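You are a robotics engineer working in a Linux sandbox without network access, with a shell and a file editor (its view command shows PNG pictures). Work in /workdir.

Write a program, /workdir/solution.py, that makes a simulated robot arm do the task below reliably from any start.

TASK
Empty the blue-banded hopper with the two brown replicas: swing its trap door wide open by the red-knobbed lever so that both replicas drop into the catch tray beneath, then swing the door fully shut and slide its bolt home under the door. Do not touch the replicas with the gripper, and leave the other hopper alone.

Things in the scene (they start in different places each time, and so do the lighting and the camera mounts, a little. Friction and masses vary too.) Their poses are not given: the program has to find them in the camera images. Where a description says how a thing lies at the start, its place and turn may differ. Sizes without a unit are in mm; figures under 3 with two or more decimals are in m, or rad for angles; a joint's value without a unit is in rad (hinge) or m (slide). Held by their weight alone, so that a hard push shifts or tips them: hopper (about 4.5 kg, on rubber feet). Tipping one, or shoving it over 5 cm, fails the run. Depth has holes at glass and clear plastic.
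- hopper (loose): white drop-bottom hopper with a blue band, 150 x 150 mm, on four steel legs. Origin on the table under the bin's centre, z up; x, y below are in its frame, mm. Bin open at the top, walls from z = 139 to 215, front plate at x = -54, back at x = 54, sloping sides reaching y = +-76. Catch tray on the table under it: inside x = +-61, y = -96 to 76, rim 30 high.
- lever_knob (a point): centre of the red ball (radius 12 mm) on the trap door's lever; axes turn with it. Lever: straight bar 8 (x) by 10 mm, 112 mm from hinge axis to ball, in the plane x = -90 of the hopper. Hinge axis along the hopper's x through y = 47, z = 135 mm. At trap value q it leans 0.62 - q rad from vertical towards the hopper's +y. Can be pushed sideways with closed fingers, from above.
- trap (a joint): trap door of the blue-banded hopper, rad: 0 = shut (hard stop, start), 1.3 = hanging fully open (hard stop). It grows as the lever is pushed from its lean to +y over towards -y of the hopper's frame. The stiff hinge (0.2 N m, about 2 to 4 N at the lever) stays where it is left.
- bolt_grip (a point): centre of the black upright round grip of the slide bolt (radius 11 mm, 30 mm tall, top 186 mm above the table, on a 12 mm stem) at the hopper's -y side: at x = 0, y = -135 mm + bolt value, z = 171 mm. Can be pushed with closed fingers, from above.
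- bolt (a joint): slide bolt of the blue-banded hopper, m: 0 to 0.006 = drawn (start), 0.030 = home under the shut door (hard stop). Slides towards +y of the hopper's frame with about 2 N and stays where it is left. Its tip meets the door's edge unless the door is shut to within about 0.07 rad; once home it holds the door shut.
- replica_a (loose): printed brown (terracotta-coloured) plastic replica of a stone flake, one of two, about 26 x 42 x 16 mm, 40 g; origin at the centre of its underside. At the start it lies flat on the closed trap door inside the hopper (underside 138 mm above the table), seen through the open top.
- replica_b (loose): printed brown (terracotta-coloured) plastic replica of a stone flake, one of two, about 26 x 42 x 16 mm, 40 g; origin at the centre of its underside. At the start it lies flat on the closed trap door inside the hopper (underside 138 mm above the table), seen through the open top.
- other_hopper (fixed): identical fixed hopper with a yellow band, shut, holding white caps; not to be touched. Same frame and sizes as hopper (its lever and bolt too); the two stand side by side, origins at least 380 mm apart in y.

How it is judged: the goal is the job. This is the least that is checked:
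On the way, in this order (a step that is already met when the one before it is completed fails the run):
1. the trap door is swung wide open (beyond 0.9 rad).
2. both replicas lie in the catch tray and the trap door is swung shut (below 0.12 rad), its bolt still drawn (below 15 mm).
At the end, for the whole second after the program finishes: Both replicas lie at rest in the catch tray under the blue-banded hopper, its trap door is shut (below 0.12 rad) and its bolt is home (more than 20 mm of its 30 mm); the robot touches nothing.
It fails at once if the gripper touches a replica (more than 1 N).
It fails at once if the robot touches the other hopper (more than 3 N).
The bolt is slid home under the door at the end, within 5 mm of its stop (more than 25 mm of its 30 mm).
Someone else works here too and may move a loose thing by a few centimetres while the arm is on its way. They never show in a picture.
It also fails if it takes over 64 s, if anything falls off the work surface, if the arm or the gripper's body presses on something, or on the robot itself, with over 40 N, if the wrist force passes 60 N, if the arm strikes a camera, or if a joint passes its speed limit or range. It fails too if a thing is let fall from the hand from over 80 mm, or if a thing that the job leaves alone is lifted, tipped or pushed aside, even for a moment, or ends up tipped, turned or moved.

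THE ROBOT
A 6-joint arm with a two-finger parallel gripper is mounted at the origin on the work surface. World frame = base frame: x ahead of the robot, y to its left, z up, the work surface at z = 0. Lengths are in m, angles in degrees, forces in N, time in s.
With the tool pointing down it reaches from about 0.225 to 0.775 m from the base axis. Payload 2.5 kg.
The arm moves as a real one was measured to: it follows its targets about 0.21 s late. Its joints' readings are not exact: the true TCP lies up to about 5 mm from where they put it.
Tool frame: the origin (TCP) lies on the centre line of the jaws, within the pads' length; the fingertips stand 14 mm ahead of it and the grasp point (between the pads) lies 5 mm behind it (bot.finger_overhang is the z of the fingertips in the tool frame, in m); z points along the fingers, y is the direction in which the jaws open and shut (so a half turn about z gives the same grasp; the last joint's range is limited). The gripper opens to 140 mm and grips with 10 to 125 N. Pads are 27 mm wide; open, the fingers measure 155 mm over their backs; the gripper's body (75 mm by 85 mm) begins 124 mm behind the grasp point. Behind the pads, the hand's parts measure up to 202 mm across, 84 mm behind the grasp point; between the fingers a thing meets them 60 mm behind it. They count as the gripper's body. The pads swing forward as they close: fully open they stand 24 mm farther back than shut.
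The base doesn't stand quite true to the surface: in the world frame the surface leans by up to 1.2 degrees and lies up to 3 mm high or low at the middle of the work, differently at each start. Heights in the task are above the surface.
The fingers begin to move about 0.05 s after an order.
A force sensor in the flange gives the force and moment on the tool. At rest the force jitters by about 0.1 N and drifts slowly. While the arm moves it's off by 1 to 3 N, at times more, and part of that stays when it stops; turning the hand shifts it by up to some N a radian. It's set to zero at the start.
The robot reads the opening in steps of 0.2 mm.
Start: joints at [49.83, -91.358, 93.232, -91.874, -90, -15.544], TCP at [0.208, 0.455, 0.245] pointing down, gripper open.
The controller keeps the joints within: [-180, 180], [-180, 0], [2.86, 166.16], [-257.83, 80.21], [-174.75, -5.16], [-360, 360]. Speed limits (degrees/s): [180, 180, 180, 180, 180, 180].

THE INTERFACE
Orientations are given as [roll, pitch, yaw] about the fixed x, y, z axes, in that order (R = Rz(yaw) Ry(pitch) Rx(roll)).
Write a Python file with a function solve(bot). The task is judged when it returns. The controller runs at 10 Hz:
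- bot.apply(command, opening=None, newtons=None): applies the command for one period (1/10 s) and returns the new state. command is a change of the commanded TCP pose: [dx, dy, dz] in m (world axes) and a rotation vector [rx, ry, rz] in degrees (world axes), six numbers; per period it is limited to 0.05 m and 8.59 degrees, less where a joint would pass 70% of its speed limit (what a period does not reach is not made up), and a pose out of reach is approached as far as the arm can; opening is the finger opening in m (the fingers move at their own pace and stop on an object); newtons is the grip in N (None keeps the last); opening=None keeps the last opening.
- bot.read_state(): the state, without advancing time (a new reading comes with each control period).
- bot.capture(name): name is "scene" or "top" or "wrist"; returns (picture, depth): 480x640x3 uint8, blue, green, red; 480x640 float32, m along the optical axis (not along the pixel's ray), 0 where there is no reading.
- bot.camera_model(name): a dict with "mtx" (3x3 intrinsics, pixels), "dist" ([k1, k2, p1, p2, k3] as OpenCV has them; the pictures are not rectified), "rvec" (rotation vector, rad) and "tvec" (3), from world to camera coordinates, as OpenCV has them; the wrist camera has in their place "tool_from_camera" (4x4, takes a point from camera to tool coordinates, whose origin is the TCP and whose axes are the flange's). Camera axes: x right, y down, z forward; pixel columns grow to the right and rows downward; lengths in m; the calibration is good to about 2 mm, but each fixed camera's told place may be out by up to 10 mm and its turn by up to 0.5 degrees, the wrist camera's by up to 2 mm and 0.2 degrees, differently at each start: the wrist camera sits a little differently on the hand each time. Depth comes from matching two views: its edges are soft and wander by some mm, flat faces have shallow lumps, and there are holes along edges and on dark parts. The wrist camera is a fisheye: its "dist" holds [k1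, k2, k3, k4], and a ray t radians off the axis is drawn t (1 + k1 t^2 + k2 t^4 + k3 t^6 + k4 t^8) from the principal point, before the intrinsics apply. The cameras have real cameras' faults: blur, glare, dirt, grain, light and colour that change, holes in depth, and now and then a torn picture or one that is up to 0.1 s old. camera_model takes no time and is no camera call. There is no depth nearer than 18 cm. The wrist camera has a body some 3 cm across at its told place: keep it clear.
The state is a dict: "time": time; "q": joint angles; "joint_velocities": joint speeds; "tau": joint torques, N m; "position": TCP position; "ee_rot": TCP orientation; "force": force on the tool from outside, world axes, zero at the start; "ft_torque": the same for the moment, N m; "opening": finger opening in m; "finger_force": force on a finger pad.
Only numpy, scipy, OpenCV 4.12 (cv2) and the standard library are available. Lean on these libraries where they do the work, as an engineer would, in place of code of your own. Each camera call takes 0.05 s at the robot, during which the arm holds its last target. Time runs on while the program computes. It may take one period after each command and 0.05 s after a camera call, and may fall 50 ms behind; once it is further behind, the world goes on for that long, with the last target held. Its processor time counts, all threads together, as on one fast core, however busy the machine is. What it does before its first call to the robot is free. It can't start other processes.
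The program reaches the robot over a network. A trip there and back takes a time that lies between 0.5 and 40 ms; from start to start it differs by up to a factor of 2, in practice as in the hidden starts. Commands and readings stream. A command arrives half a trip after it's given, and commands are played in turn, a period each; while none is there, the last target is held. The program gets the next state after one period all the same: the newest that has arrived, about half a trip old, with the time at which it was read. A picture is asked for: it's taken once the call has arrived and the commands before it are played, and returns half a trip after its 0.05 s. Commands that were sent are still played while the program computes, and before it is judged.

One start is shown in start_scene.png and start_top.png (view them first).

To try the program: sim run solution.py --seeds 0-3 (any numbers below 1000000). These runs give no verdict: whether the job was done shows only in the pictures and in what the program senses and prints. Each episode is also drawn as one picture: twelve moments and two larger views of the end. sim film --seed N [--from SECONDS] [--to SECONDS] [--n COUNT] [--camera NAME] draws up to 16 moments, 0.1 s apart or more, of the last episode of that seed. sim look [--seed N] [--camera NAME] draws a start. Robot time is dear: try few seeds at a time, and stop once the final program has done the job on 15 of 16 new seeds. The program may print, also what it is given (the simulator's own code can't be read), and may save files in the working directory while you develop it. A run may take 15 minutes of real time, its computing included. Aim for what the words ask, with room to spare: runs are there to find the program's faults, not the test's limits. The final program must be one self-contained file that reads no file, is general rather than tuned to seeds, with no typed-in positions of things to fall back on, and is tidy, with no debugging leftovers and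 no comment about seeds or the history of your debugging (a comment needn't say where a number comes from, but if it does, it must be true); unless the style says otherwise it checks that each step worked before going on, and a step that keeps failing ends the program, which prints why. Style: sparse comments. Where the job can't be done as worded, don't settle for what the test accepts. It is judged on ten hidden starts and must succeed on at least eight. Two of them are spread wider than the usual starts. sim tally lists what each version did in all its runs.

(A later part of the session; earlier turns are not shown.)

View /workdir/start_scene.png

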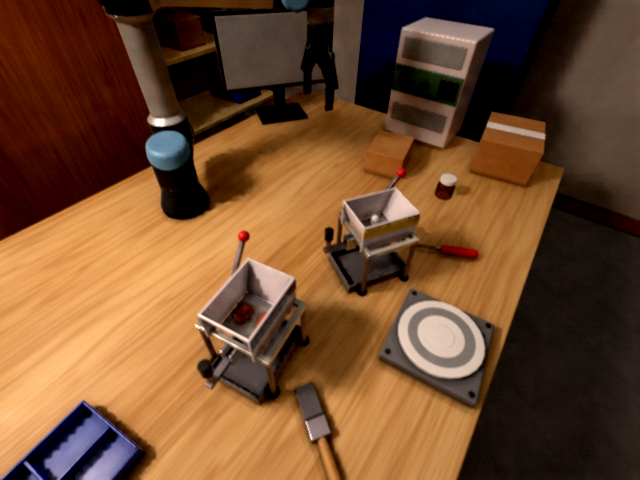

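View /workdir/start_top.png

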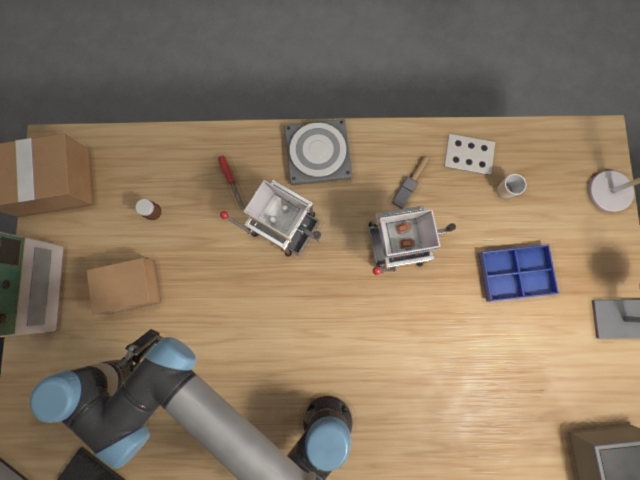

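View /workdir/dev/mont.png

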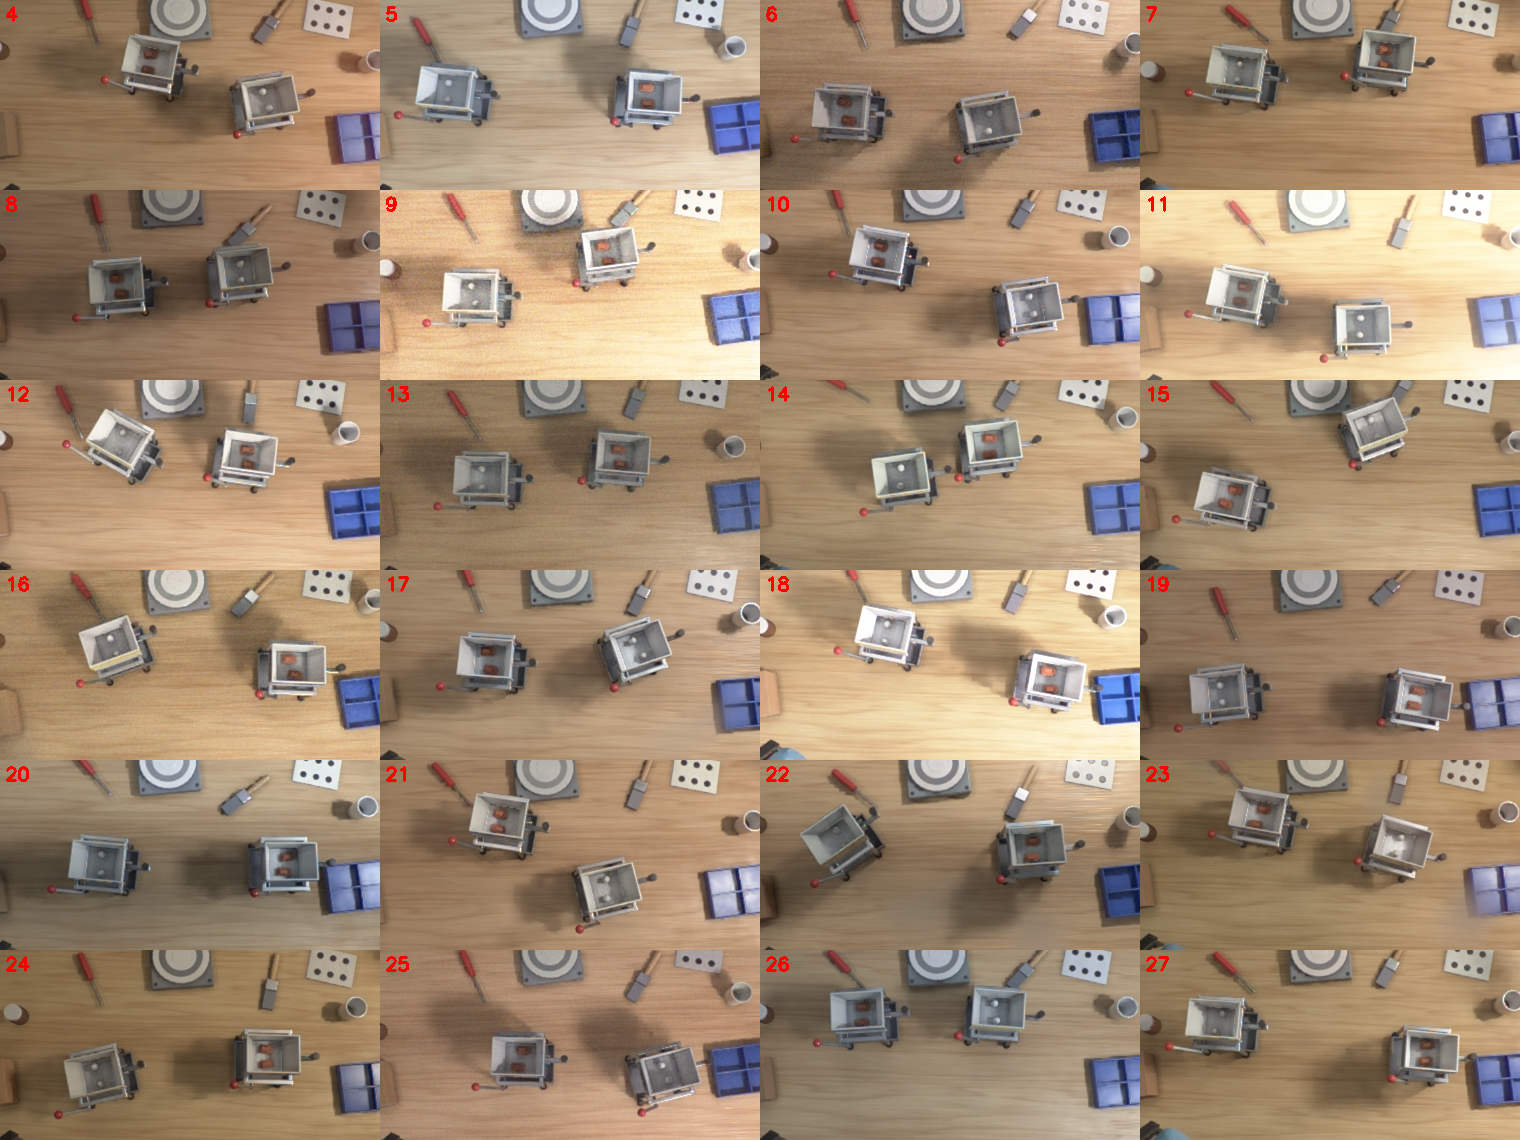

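```bash
cd /workdir; cat > dev/probe1.py <<'E'
import numpy as np, pickle, os, cv2
from scipy.spatial.transform import Rotation as Rot
UV=np.stack(np.meshgrid(np.arange(640.),np.arange(480.)),-1).reshape(-1,1,2)
def cloud(m,dp):
    R=cv2.Rodrigues(m['rvec'])[0]; C=-R.T@m['tvec']
    r=cv2.undistortPoints(UV,m['mtx'],m['dist']).reshape(480,640,2)
    return np.dstack([r,np.ones((480,640))])*dp[...,None]@R+C
def coarse(m,im,dp):
    P=cloud(m,dp); ok=(dp>0)&(P[...,2]>.19)&(P[...,2]<.235)&(P[...,0]>.3)&(P[...,0]<.8)&(abs(P[...,1])<.42)
    g=np.zeros((250,420),np.uint8); ij=((P[ok][:,:2]-[.3,-.42])/.002).astype(int); g[ij[:,0],ij[:,1]]=1
    g=cv2.morphologyEx(g,cv2.MORPH_CLOSE,np.ones((5,5)))
    out=[]
    for c in cv2.findContours(g,cv2.RETR_EXTERNAL,cv2.CHAIN_APPROX_NONE)[0]:
        (cy,cx),(w,h),a=cv2.minAreaRect(c)
        if 45<min(w,h)<70 and 65<max(w,h)<95:
            c0=np.array([.3+cx*.002,-.42+cy*.002]); yaw=-((a+45)%90-45)
            s=(np.linalg.norm(P[...,:2]-c0,axis=-1)<.05)&(P[...,2]>.12)
            px=im[s].astype(float); out.append((np.mean(px[:,2]>1.4*px[:,1]),c0,yaw))
    return sorted(out,key=lambda t:-t[0])
def solve(bot):
    log=[]; s=bot.read_state(); p=s['position'].copy(); R=Rot.from_euler('xyz',s['ee_rot'],degrees=True)
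    models={n:bot.camera_model(n) for n in('top','scene','wrist')}
    def cap(n,tag):
        im,dp=bot.capture(n); log.append((tag,n,im,dp,bot.read_state())); return im,dp
    tr=[]
    def go(q,yaw,op):
        nonlocal p,R
        R1=Rot.from_euler('xyz',[180,0,yaw],degrees=True); rv=(R1*R.inv()).as_rotvec(degrees=True); d=q-p
        n=int(max(np.linalg.norm(d)/.02,np.linalg.norm(rv)/4,4))+1
        u=np.linspace(0,1,n+1); u=np.diff(u*u*(3-2*u))
        for k in u:
            s=bot.apply(np.r_[d*k,rv*k],opening=op); p=p+d*k; tr.append((p,s))
        for k in range(6): s=bot.apply(np.zeros(6)); tr.append((p,s))
        R=R1; print(s['time'],s['position']-p,s['ee_rot'],s['force'],s['opening'])
    im,dp=cap('top','start'); cap('scene','start')
    c=coarse(models['top'],im,dp); print(c); _,c0,yaw=c[0]
    H=Rot.from_euler('z',yaw,degrees=True); W=lambda *v:H.apply(v)+np.r_[c0,0]
    go(p+[0,0,.1],65,.042)
    go(W(-.09,.03,.33),yaw,.042); cap('wrist','high');cap('wrist','high')
    go(W(-.09,.112,.275),yaw,.042); cap('wrist','knob');cap('wrist','knob')
    go(W(-.09,-.02,.275),yaw,.042); cap('wrist','open')
    go(W(0,-.135,.275),yaw,.042); cap('wrist','bolt0')
    go(W(0,-.135,.275),yaw+90,.042); cap('wrist','bolt90');cap('scene','bolt90')
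    go(W(0,-.135,.275),yaw-90,.042); cap('wrist','bolt-90')
    pickle.dump((models,log,tr,c),open('/workdir/dev/data/p1_%d.pkl'%(c0[1]*1000),'wb'))
E
python3 - <<'E'
import sys,pickle,glob; sys.path.insert(0,'dev')
from probe1 import *
for f in glob.glob('dev/data/p0*'):
    d=pickle.load(open(f,'rb')); print(coarse(d['top_m'],*d['top'][0]))
E
```

```text
[]
[(np.float64(0.0), array([ 0.53412421, -0.1114881 ]), -7.523819446563721)]
```

```bash
cd /workdir; python3 - <<'E'
import sys,pickle,glob; sys.path.insert(0,'dev')
from probe1 import *
for f in glob.glob('dev/data/p0*'):
  d=pickle.load(open(f,'rb'))
  for k in range(3):
    im,dp=d['top'][k]
    P=cloud(d['top_m'],dp); 
    t=(dp>0)&(abs(P[...,2])<.03)&(P[...,0]>.1)&(P[...,0]<.7)
    A=np.c_[P[t][:,:2],np.ones(t.sum())]; co=np.linalg.lstsq(A,P[t][:,2],rcond=None)[0]
    s=(dp>0)&(P[...,2]>.1)&(P[...,0]>.35)&(P[...,0]<.8)&(abs(P[...,1])<.3)
    h=P[s][:,2]-np.c_[P[s][:,:2],np.ones(s.sum())]@co
    print(co,np.histogram(h,np.arange(.1,.25,.01))[0])
E
```

```text
[-0.01597581  0.00540312  0.01025606] [  89  133  326 1414  648  424  359  359  513  558  126    8   18   11]
[-0.01629389  0.00536968  0.01037883] [  86  130  343 1386  674  418  384  352  536  550  119   13   17    7]
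[-0.01625101  0.00520305  0.01032455] [  76  110  287 1383  699  399  361  361  524  572  115    8   18   10]
[-0.00163153  0.01131845  0.00943251] [  84  140  241 1265  771  373  250  256  264  328   79    5    7    6]
[-0.00194067  0.01120954  0.00950952] [  73  122  240 1252  732  361  223  240  276  363   68    6    8    6]
[-0.0011104   0.01132606  0.0091217 ] [  74  109  222 1241  776  372  244  255  283  342   83    5    9    5]
```

```bash
cd /workdir; python3 - <<'E'
s=open('dev/probe1.py').read()
a=s.index('def coarse'); b=s.index('def solve')
s=s[:a]+'''def tmpl(x,y):
    h=np.zeros_like(x)
    h[(abs(x)<.078)&(abs(y)<.078)]=.135
    b=(abs(x)<.058)&(abs(y)<.079)
    h[b]=np.clip(.138+(abs(y[b])-.045)*2.4,.138,.2)
    h[b&(abs(x)>.047)]=.195
    h[(abs(x+.09)<.007)&(y>.04)&(y<.112)]=.18
    h[np.hypot(x+.09,y-.112)<.014]=.23
    h[(abs(x)<.01)&(y<-.078)&(y>-.135)]=.135
    h[np.hypot(x,y+.135)<.014]=.18
    return h
def coarse(m,im,dp):
    P=cloud(m,dp); ok=(dp>0)&(P[...,0]>.1)&(P[...,0]<.9)&(abs(P[...,1])<.6)
    t=P[ok&(abs(P[...,2])<.03)][::10]
    for k in range(3):
        A=np.c_[t[:,:2],np.ones(len(t))]; co=np.linalg.lstsq(A,t[:,2],rcond=None)[0]; t=t[abs(A@co-t[:,2])<.01/(k+1)]
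    P[...,2]-=P[...,:2]@co[:2]+co[2]
    g=np.full((200,300),-1,np.float32); ij=((P[ok][:,:2]-[.1,-.6])/.004).astype(int); np.maximum.at(g,(ij[:,0],ij[:,1]),P[ok][:,2])
    v=(g>-.5).astype(np.float32); g=np.clip(g,0,.3)*v
    x,y=np.meshgrid(np.arange(-38,39)*.004,np.arange(-38,39)*.004,indexing='ij')
    S=[];Y=np.arange(-180,180,5)
    for a in np.radians(Y):
        T=tmpl(x*np.cos(a)+y*np.sin(a),-x*np.sin(a)+y*np.cos(a)).astype(np.float32)
        w=cv2.dilate((T>0).astype(np.float32),np.ones((9,9)))
        f=lambda i,k:cv2.filter2D(i,-1,k,borderType=cv2.BORDER_CONSTANT)
        S.append((f(g*g,w)-2*f(g,w*T)+f(v,w*T*T)+.05**2*(w.sum()-f(v,w)))/w.sum())
    S=np.array(S); out=[]
    S[:,:40]=1;S[:,-15:]=1;S[:,:,:15]=1;S[:,:,-15:]=1
    for k in range(3):
        a,i,j=np.unravel_index(S.argmin(),S.shape); c0=np.array([.102+i*.004,-.598+j*.004])
        s=(np.linalg.norm(P[...,:2]-c0,axis=-1)<.05)&(P[...,2]>.12)&(dp>0)
        px=im[s].astype(float); out.append((np.mean(px[:,2]>1.35*px[:,1]),c0,Y[a],S[a,i,j]**.5))
        S[:,max(i-35,0):i+35,max(j-35,0):j+35]=1
    print(out)
    return sorted(out[:2],key=lambda t:-t[0])
'''+s[b:]
s=s.replace('_,c0,yaw=c[0]','_,c0,yaw,_=c[0]')
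open('dev/probe1.py','w').write(s)
import sys,pickle,glob,time; sys.path.insert(0,'dev')
from probe1 import *
for f in glob.glob('dev/data/p0*'):
    d=pickle.load(open(f,'rb')); t=time.time();coarse(d['top_m'],*d['top'][0]);print(time.time()-t)
E
```

```text
[(np.float64(0.1603563474387528), array([ 0.598, -0.13 ]), np.int64(10), np.float32(0.04658943)), (np.float64(0.0), array([0.642, 0.154]), np.int64(-30), np.float32(0.047434967)), (np.float64(nan), array([0.838, 0.034]), np.int64(-135), np.float32(0.08606927))]
4.326539039611816
[(np.float64(0.0), array([ 0.534, -0.11 ]), np.int64(-10), np.float32(0.044592988)), (np.float64(0.0), array([0.486, 0.286]), np.int64(-10), np.float32(0.050225854)), (np.float64(nan), array([0.838, 0.018]), np.int64(-135), np.float32(0.08920131))]
4.0164525508880615
numpy/_core/fromnumeric.py:3860: RuntimeWarning: Mean of empty slice.
  return _methods._mean(a, axis=axis, dtype=dtype,
numpy/_core/_methods.py:144: RuntimeWarning: invalid value encountered in scalar divide
  ret = ret.dtype.type(ret / rcount)
```

View /workdir/dev/v1.png

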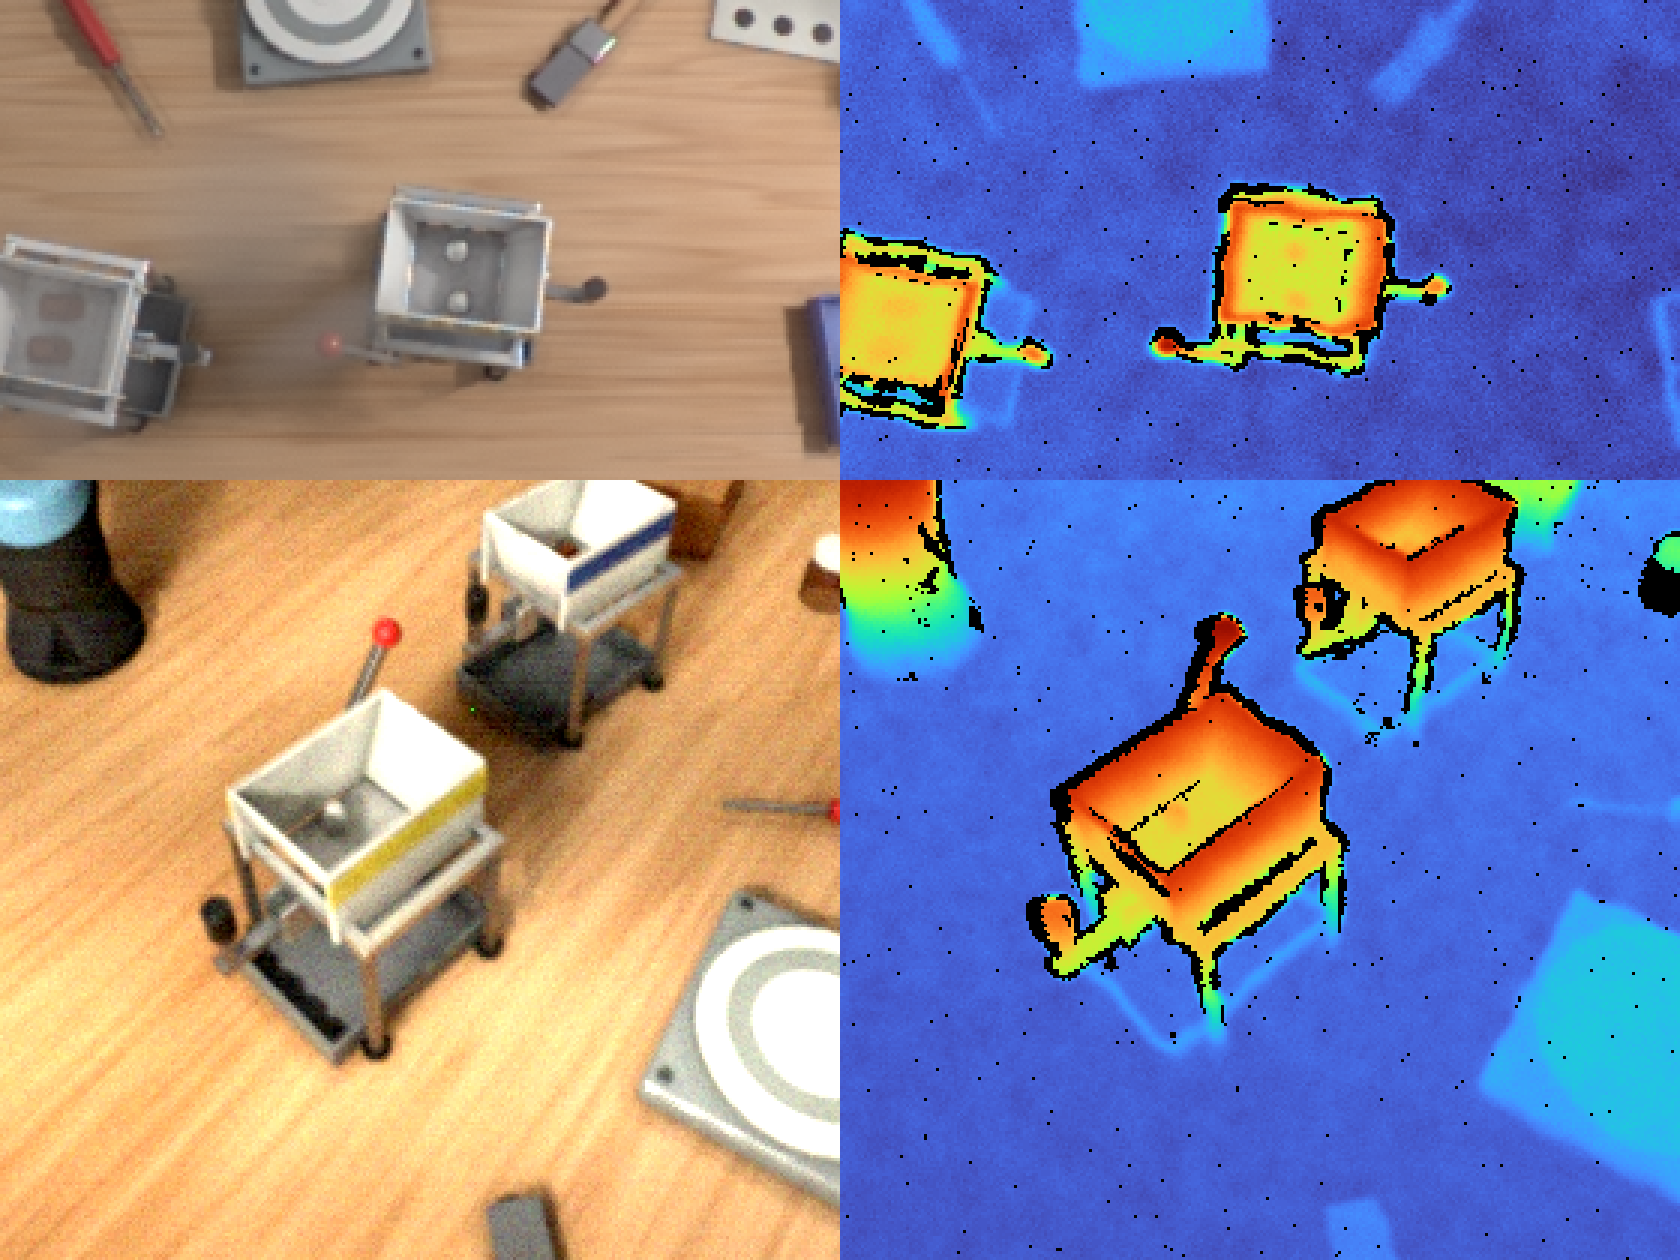

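```bash
cd /workdir; python3 - <<'E'
s=open('dev/probe1.py').read()
s=s.replace("np.mean(px[:,2]>1.35*px[:,1])","np.percentile((px[:,2]+5)/(px[:,1]+5),92)-np.median((px[:,2]+5)/(px[:,1]+5)) if len(px) else 0").replace("np.arange(-180,180,5)","np.arange(-40,41,5)")
open('dev/probe1.py','w').write(s)
E
sim run dev/probe1.py --seeds 1-2; ls dev/data
```

```text
seed 1: ran (19.71 s, 0.73 s of it while the program computed)
  peaks (forces smoothed over 0.04 s; joint_speed as a share of its limit): {'wrist_N': 1.27, 'joint_speed': 0.32}
  printed:
    [(np.float64(0.4416435345312688), array([ 0.598, -0.13 ]), np.int64(10), np.float32(0.04658943)), (np.float64(0.025810904071773555), array([0.642, 0.154]), np.int64(-30), np.float32(0.047434967)), (0, array([0.838, 0.038]), np.int64(40), np.float32(0.08812966))]
    [(np.float64(0.4416435345312688), array([ 0.598, -0.13 ]), np.int64(10), np.float32(0.04658943)), (np.float64(0.025810904071773555), array([0.642, 0.154]), np.int64(-30), np.float32(0.047434967))]
    2.05 [ 1.71166985e-05  8.00348138e-06 -1.16964981e-04] [ 1.79997639e+02 -5.27676853e-03  6.50022911e+01] [ 0.14103338  0.54837923 -0.02078097] 0.041992
    5.95 [-3.28183613e-05  2.85855158e-06 -4.34822453e-05] [-1.79995945e+02  4.41785001e-03  1.00024681e+01] [-3.39212364  0.25960765 -0.06772144] 0.041992
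    7.175 [ 3.23231594e-05 -1.69691892e-04  1.14072000e-04] [1.79996987e+02 7.01175417e-04 1.00004053e+01] [-2.38128818 -0.62152779  0.21295122] 0.041992
    8.5917 [-3.24679473e-05  1.20669025e-04 -2.02848343e-05] [-1.79998494e+02  2.99243742e-03  1.00017805e+01] [-2.87211101  0.17434467  0.07038982] 0.041992
    10.0583 [-8.92623002e-05  8.53696472e-05  1.30316613e-05] [1.79999211e+02 4.77773655e-04 1.00017804e+01] [-3.48710005 -0.05602465 -0.2257771 ] 0.041992
    13.025 [ 1.50574488e-05 -1.00775502e-05  8.38433614e-06] [1.79998031e+02 2.22100632e-03 9.99875523e+01] [0.53106939 2.4576278  0.43224236] 0.041992
    18.3417 [-2.02347668e-06 -1.28242646e-05 -2.14245201e-05] [ 1.79998519e+02  2.11774992e-03 -7.99929296e+01] [-4.87341423  4.23147524  0.24280831] 0.041992
seed 2: ran (18.38 s, 0.78 s of it while the program computed)
  peaks (forces smoothed over 0.04 s; joint_speed as a share of its limit): {'wrist_N': 1.56, 'joint_speed': 0.32}
  printed:
    [(np.float64(0.044310060472787294), array([ 0.474, -0.158]), np.int64(-10), np.float32(0.042525534)), (np.float64(0.5056169956229231), array([0.574, 0.134]), np.int64(-10), np.float32(0.04612741)), (0, array([0.838, 0.022]), np.int64(35), np.float32(0.09357642))]
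    [(np.float64(0.5056169956229231), array([0.574, 0.134]), np.int64(-10), np.float32(0.04612741)), (np.float64(0.044310060472787294), array([ 0.474, -0.158]), np.int64(-10), np.float32(0.042525534))]
    1.95 [ 4.79799808e-05  4.93329308e-05 -1.64382420e-04] [-1.79997952e+02 -1.00341542e-02  6.49967908e+01] [-0.15187624 -0.26734134 -0.75427997] 0.041992
    4.55 [-4.17790099e-05  4.98989748e-05  5.12797865e-06] [-1.79999304e+02 -7.41626228e-04 -9.98734192e+00] [-0.63074087 -0.23901265  0.44695108] 0.041992
    5.775 [-1.75873843e-05 -1.39118216e-04  8.99420283e-05] [ 1.79998791e+02  2.24354044e-03 -9.99765518e+00] [-1.24692754 -1.466185    0.35923133] 0.041992
    7.2 [4.08900823e-05 1.57513537e-04 3.12795866e-05] [ 1.79999719e+02 -3.74656607e-03 -1.00010929e+01] [-1.4584303  -0.68769862  0.3387848 ] 0.041992
    8.6667 [-5.14095003e-05  1.28825781e-04  3.35470211e-05] [-1.79999824e+02 -4.35836935e-03 -9.99971780e+00] [-1.16592607 -0.90856247 -0.08730948] 0.041992
    11.6333 [5.54194204e-06 1.77511475e-05 1.70811560e-05] [-1.79997832e+02 -5.45279716e-03  7.99839912e+01] [-0.42644228  0.29892197  0.02536911] 0.041992
    16.9667 [ 4.86573593e-06  2.58772476e-05 -2.61464043e-05] [ 1.79995251e+02 -1.94806661e-03 -9.99916775e+01] [-2.15512401  0.62460349 -0.19776899] 0.041992
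seed 1 drawn, picture: /workdir/pics/film_4_1.png
seed 2 drawn, picture: /workdir/pics/film_4_2.png
2 run
p0_0_679.pkl
p0_1_762.pkl
p1_-129.pkl
p1_134.pkl
```

```bash
cd /workdir; cat > dev/v1.py <<'E'
import numpy as np, pickle, cv2, glob
from scipy.spatial.transform import Rotation as Rot
UV=np.stack(np.meshgrid(np.arange(640.),np.arange(480.)),-1).reshape(-1,1,2)
def wcloud(m,dp,s):
    r=cv2.fisheye.undistortPoints(UV,m['mtx'],m['dist']).reshape(480,640,2)
    T=np.eye(4);T[:3,:3]=Rot.from_euler('xyz',s['ee_rot'],degrees=True).as_matrix();T[:3,3]=s['position'];T=T@m['tool_from_camera']
    return np.dstack([r,np.ones((480,640))])*dp[...,None]@T[:3,:3].T+T[:3,3]
if __name__=='__main__':
  for i,f in enumerate(sorted(glob.glob('dev/data/p1_*'))):
    models,log,tr,c=pickle.load(open(f,'rb')); rows=[];seen=set()
    for tag,n,im,dp,s in log:
        if n!='wrist' or tag in seen: continue
        seen.add(tag)
        P=wcloud(models[n],dp,s)
        z=cv2.applyColorMap(np.clip((P[...,2]+.02)/.3*255,0,255).astype(np.uint8),cv2.COLORMAP_TURBO); z[dp==0]=0
        rows.append(np.vstack([im,z]))
    cv2.imwrite('dev/w%da.png'%i,np.hstack(rows[:3]));cv2.imwrite('dev/w%db.png'%i,np.hstack(rows[3:]))
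E
python3 dev/v1.py
```

View /workdir/dev/w0a.png

View /workdir/dev/w1b.png

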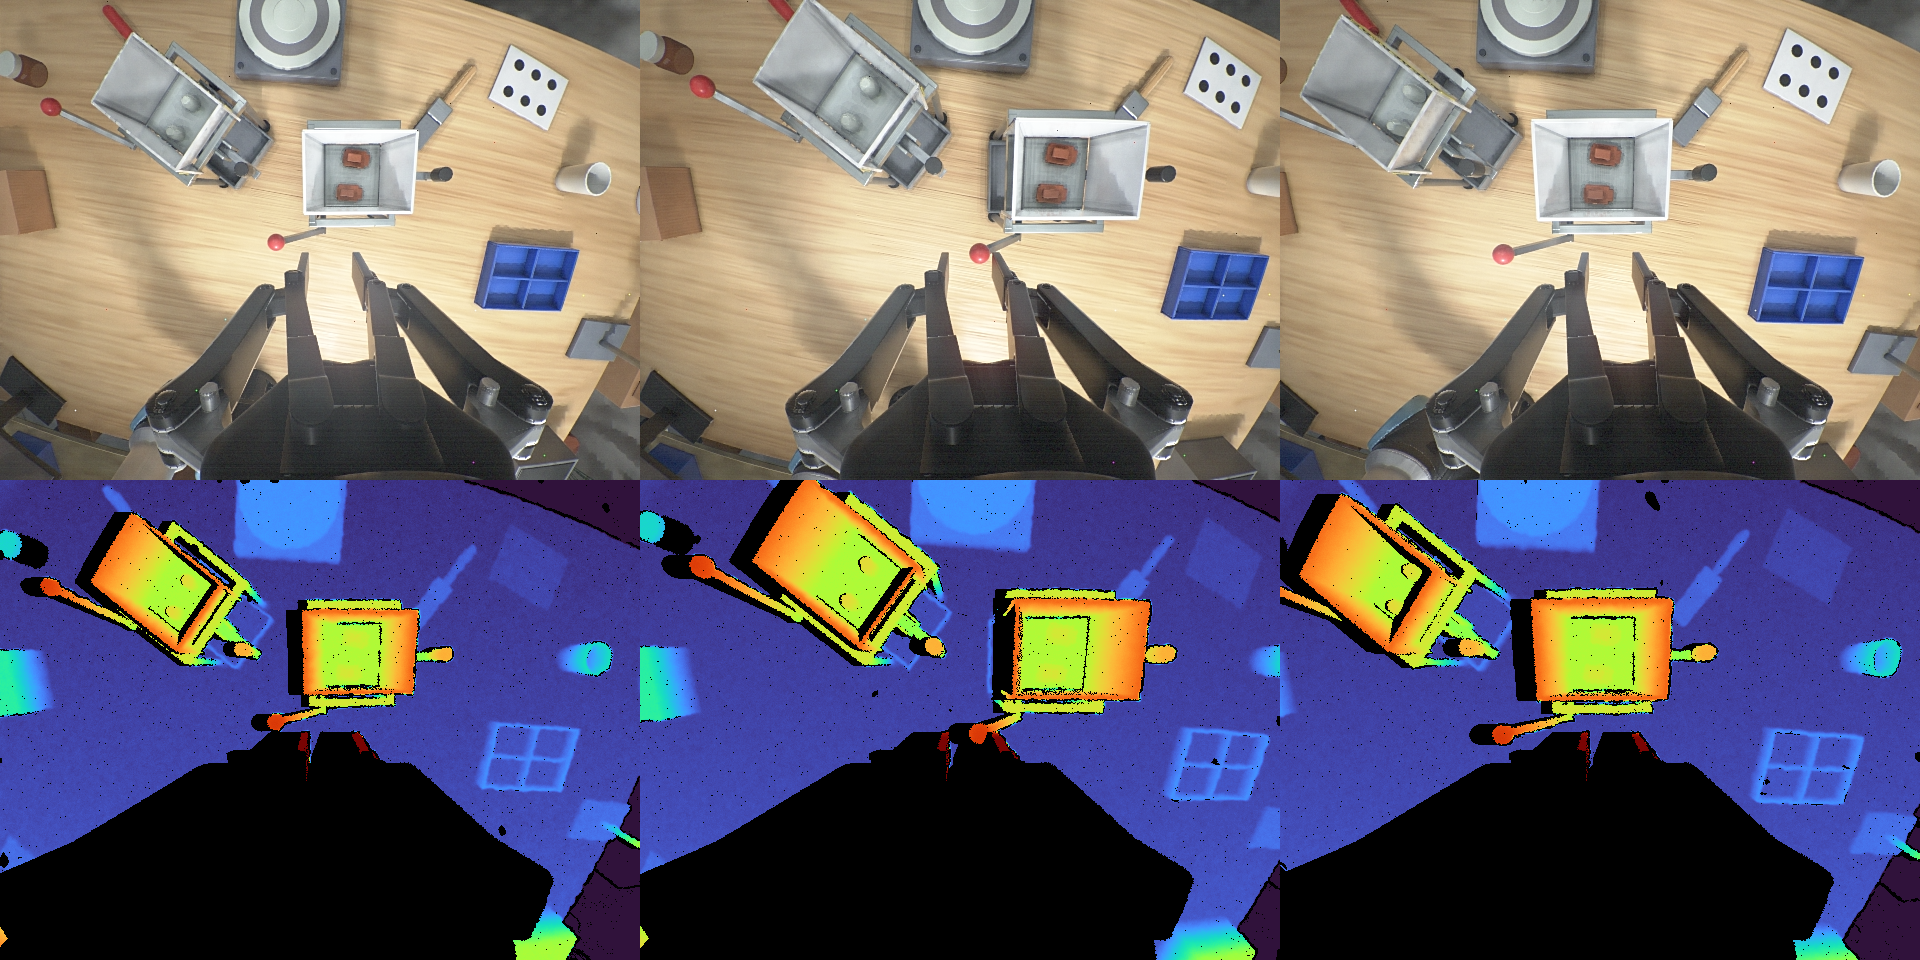

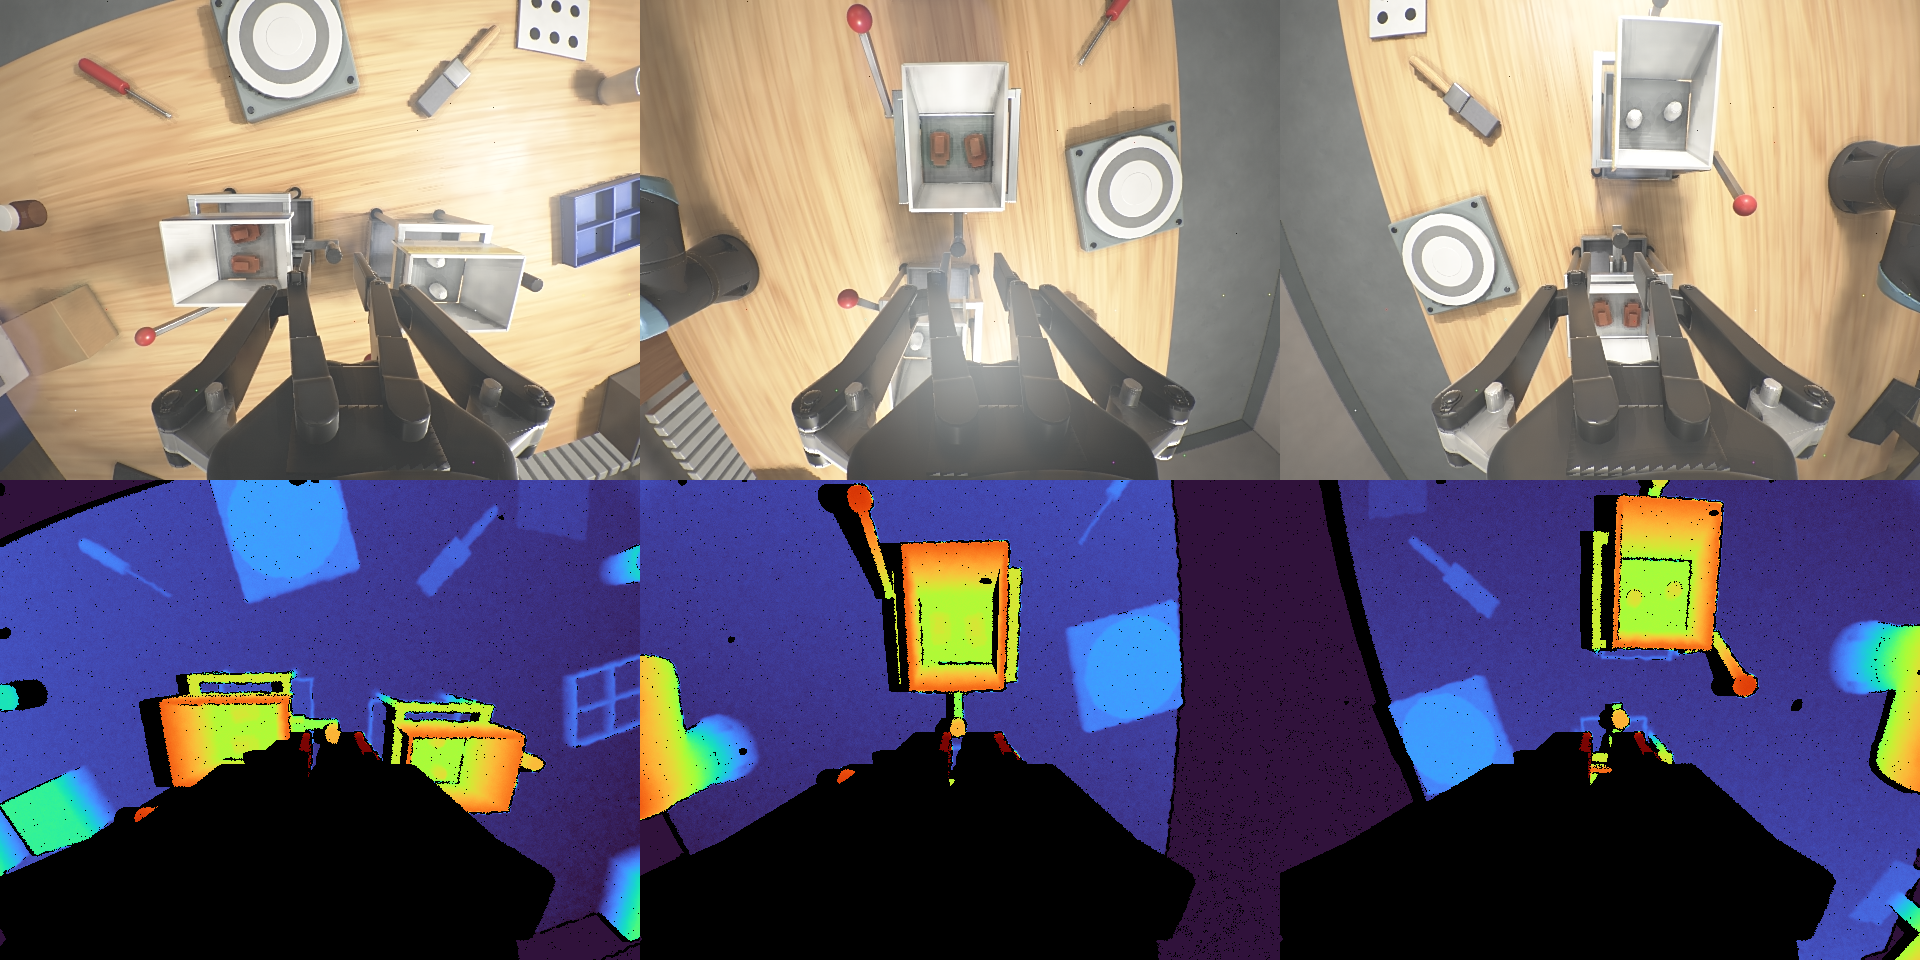

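```bash
cd /workdir; cat > dev/v2.py <<'E'
import sys; sys.path.insert(0,'dev')
from v1 import *
models,log,tr,c=pickle.load(open('dev/data/p1_134.pkl','rb'))
_,c0,yaw,_=c[0]; H=Rot.from_euler('z',yaw,degrees=True)
cols=[(255,0,0),(0,160,0),(0,0,255),(200,0,200),(0,160,160)]
S=3000
A=np.full((900,1000,3),255,np.uint8);B=A.copy();C=A.copy()
def put(I,a,b,col):
    u=(500+a*S).astype(int);v=(450-b*S).astype(int);k=(u>=0)&(u<1000)&(v>=0)&(v<900);I[v[k],u[k]]=col
k=0
for tag,n,im,dp,s in log[::1]:
    if n!='wrist' or tag not in('high','open','bolt90'): continue
    P=H.inv().apply(wcloud(models[n],dp,s)[dp>0]-np.r_[c0,0]); col=cols[('high','open','bolt90').index(tag)]
    q=P[abs(P[:,0])<.035];put(A,q[:,1],q[:,2]-.13,col)
    q=P[abs(P[:,1])<.035];put(B,q[:,0],q[:,2]-.13,col)
    q=P[(P[:,2]>.175)&(P[:,2]<.25)];put(C,q[:,1],q[:,0],col)
for I in(A,B,C):
    for g in np.arange(-.16,.17,.02): cv2.line(I,(int(500+g*S),0),(int(500+g*S),900),(220,220,220) if abs(g)>1e-6 else (0,0,0));
    for g in np.arange(-.14,.17,.02): cv2.line(I,(0,int(450-g*S)),(1000,int(450-g*S)),(220,220,220) if abs(g)>1e-6 else (0,0,0))
cv2.imwrite('dev/sec.png',np.vstack([np.hstack([A,B]),np.hstack([C,C*0+255])]))
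for p,s in tr[16:62]: print(np.round(s['time'],2),np.round(p*1000,1),np.round(s['position']*1000,1),np.round(s['force'],1))
E
python3 dev/v2.py
```

View /workdir/dev/sec.png

```text
2.55 [269.3 395.1 341.9] [238.  426.1 343.7] [-1.4  0.1  0.3]
2.65 [287.8 376.9 340.9] [252.3 412.5 342.9] [-0.8  0.7 -0.4]
2.75 [307.7 357.6 339.8] [268.7 396.7 342. ] [-0.7  1.2 -0.8]
2.85 [328.4 337.4 338.7] [286.8 379.4 341.1] [-1.5  0.5 -0.2]
2.95 [349.5 316.9 337.6] [306.3 360.6 340. ] [-0.9 -0.7  0.3]
3.05 [370.5 296.3 336.5] [326.6 341.  339. ] [-0.7 -1.3  0.3]
3.15 [391.2 276.1 335.3] [347.3 320.9 337.8] [ 0.1 -0.9  0.9]
3.25 [411.1 256.8 334.3] [368.1 300.7 336.7] [-1.3 -0.9  0. ]
3.35 [429.6 238.6 333.3] [388.4 280.8 335.6] [ 0.  -1.6  0.7]
3.45 [446.5 222.2 332.4] [408.  261.5 334.5] [-1.2  0.2  0.2]
3.55 [461.2 207.8 331.6] [426.3 243.4 333.6] [-0.3 -0.4  0.2]
3.65 [473.4 195.9 330.9] [443.1 226.9 332.7] [-0.9 -1.7 -0.4]
3.75 [482.7 186.9 330.4] [457.7 212.3 331.8] [-1.7 -0.7  0.8]
3.85 [488.5 181.2 330.1] [470.  200.1 331.2] [-1.1 -0.9  1.3]
3.95 [490.6 179.2 330. ] [479.3 190.7 330.6] [-0.6 -0.8  0.3]
4.05 [490.6 179.2 330. ] [485.3 184.6 330.3] [-0.1 -1.7 -0.2]
4.15 [490.6 179.2 330. ] [488.4 181.4 330. ] [-1.8 -0.9 -0. ]
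4.25 [490.6 179.2 330. ] [489.7 180.1 330. ] [-1.4 -0.4  0. ]
4.35 [490.6 179.2 330. ] [490.3 179.5 330. ] [-1.  -0.5  0.1]
4.45 [490.6 179.2 330. ] [490.5 179.3 330. ] [-0.7 -0.2  0.5]
4.55 [490.6 179.2 330. ] [490.5 179.2 330. ] [-0.6 -0.2  0.4]
4.78 [492.1 187.6 324.3] [490.6 179.4 329.9] [-0.2 -0.8  0.6]
4.88 [495.6 207.6 310.6] [491.3 182.3 328. ] [-0.9 -2.5  1. ]
4.97 [499.8 231.5 294.4] [493.3 192.  321.4] [-2.  -2.4 -0.1]
5.08 [503.3 251.5 280.7] [496.6 208.5 310.1] [-1.  -1.3 -0. ]
5.18 [504.8 259.9 275. ] [500.1 227.8 297. ] [-1.3 -0.9 -0.6]
5.28 [504.8 259.9 275. ] [502.5 243.8 285.8] [-0.8  0.1 -0.2]
5.38 [504.8 259.9 275. ] [503.8 253.1 279.5] [-1.6  0.3 -0.5]
5.48 [504.8 259.9 275. ] [504.4 257.2 276.8] [-1.  -1.1 -0.1]
5.58 [504.8 259.9 275. ] [504.7 258.9 275.7] [-1.6 -0.8  0.3]
5.68 [504.8 259.9 275. ] [504.8 259.5 275.3] [-1.4 -1.2  0.3]
5.78 [504.8 259.9 275. ] [504.8 259.8 275.1] [-1.2 -1.5  0.4]
6.0 [503.5 252.7 275. ] [504.9 259.7 275. ] [-1.1 -0.8  0.4]
6.1 [500.3 234.2 275. ] [504.3 257.2 274.9] [-1.1  0.6 -0.2]
6.2 [495.8 208.8 275. ] [502.9 248.2 275. ] [-0.2  1.  -0.3]
6.3 [490.9 181.1 275. ] [500.2 231.5 275.1] [-0.1 -0.1 -0.3]
6.4 [486.4 155.7 275. ] [496.6 209.1 275.2] [-1.7 -0.5 -0. ]
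6.5 [483.2 137.1 275. ] [492.5 184.4 275.3] [-1.4 -1.3  0.1]
6.6 [481.9 129.9 275. ] [488.4 161.7 275.3] [-2.  -2.4 -0.4]
6.7 [481.9 129.9 275. ] [485.3 145.2 275.3] [-0.7 -1.4 -0.6]
6.8 [481.9 129.9 275. ] [483.4 136.3 275.2] [-0.4 -1.  -0.4]
6.9 [481.9 129.9 275. ] [482.5 132.5 275.1] [-1.3 -0.6 -0.1]
7.0 [481.9 129.9 275. ] [482.1 130.9 275.1] [-1.1 -0.5  0.1]
7.1 [481.9 129.9 275. ] [482.  130.3 275. ] [-1.6 -0.6  0. ]
7.2 [481.9 129.9 275. ] [481.9 130.1 275. ] [-1.5 -0.7  0.3]
7.37 [484.8 124.4 275. ] [482.  129.9 275. ] [-1.9  0.2  0.3]
```

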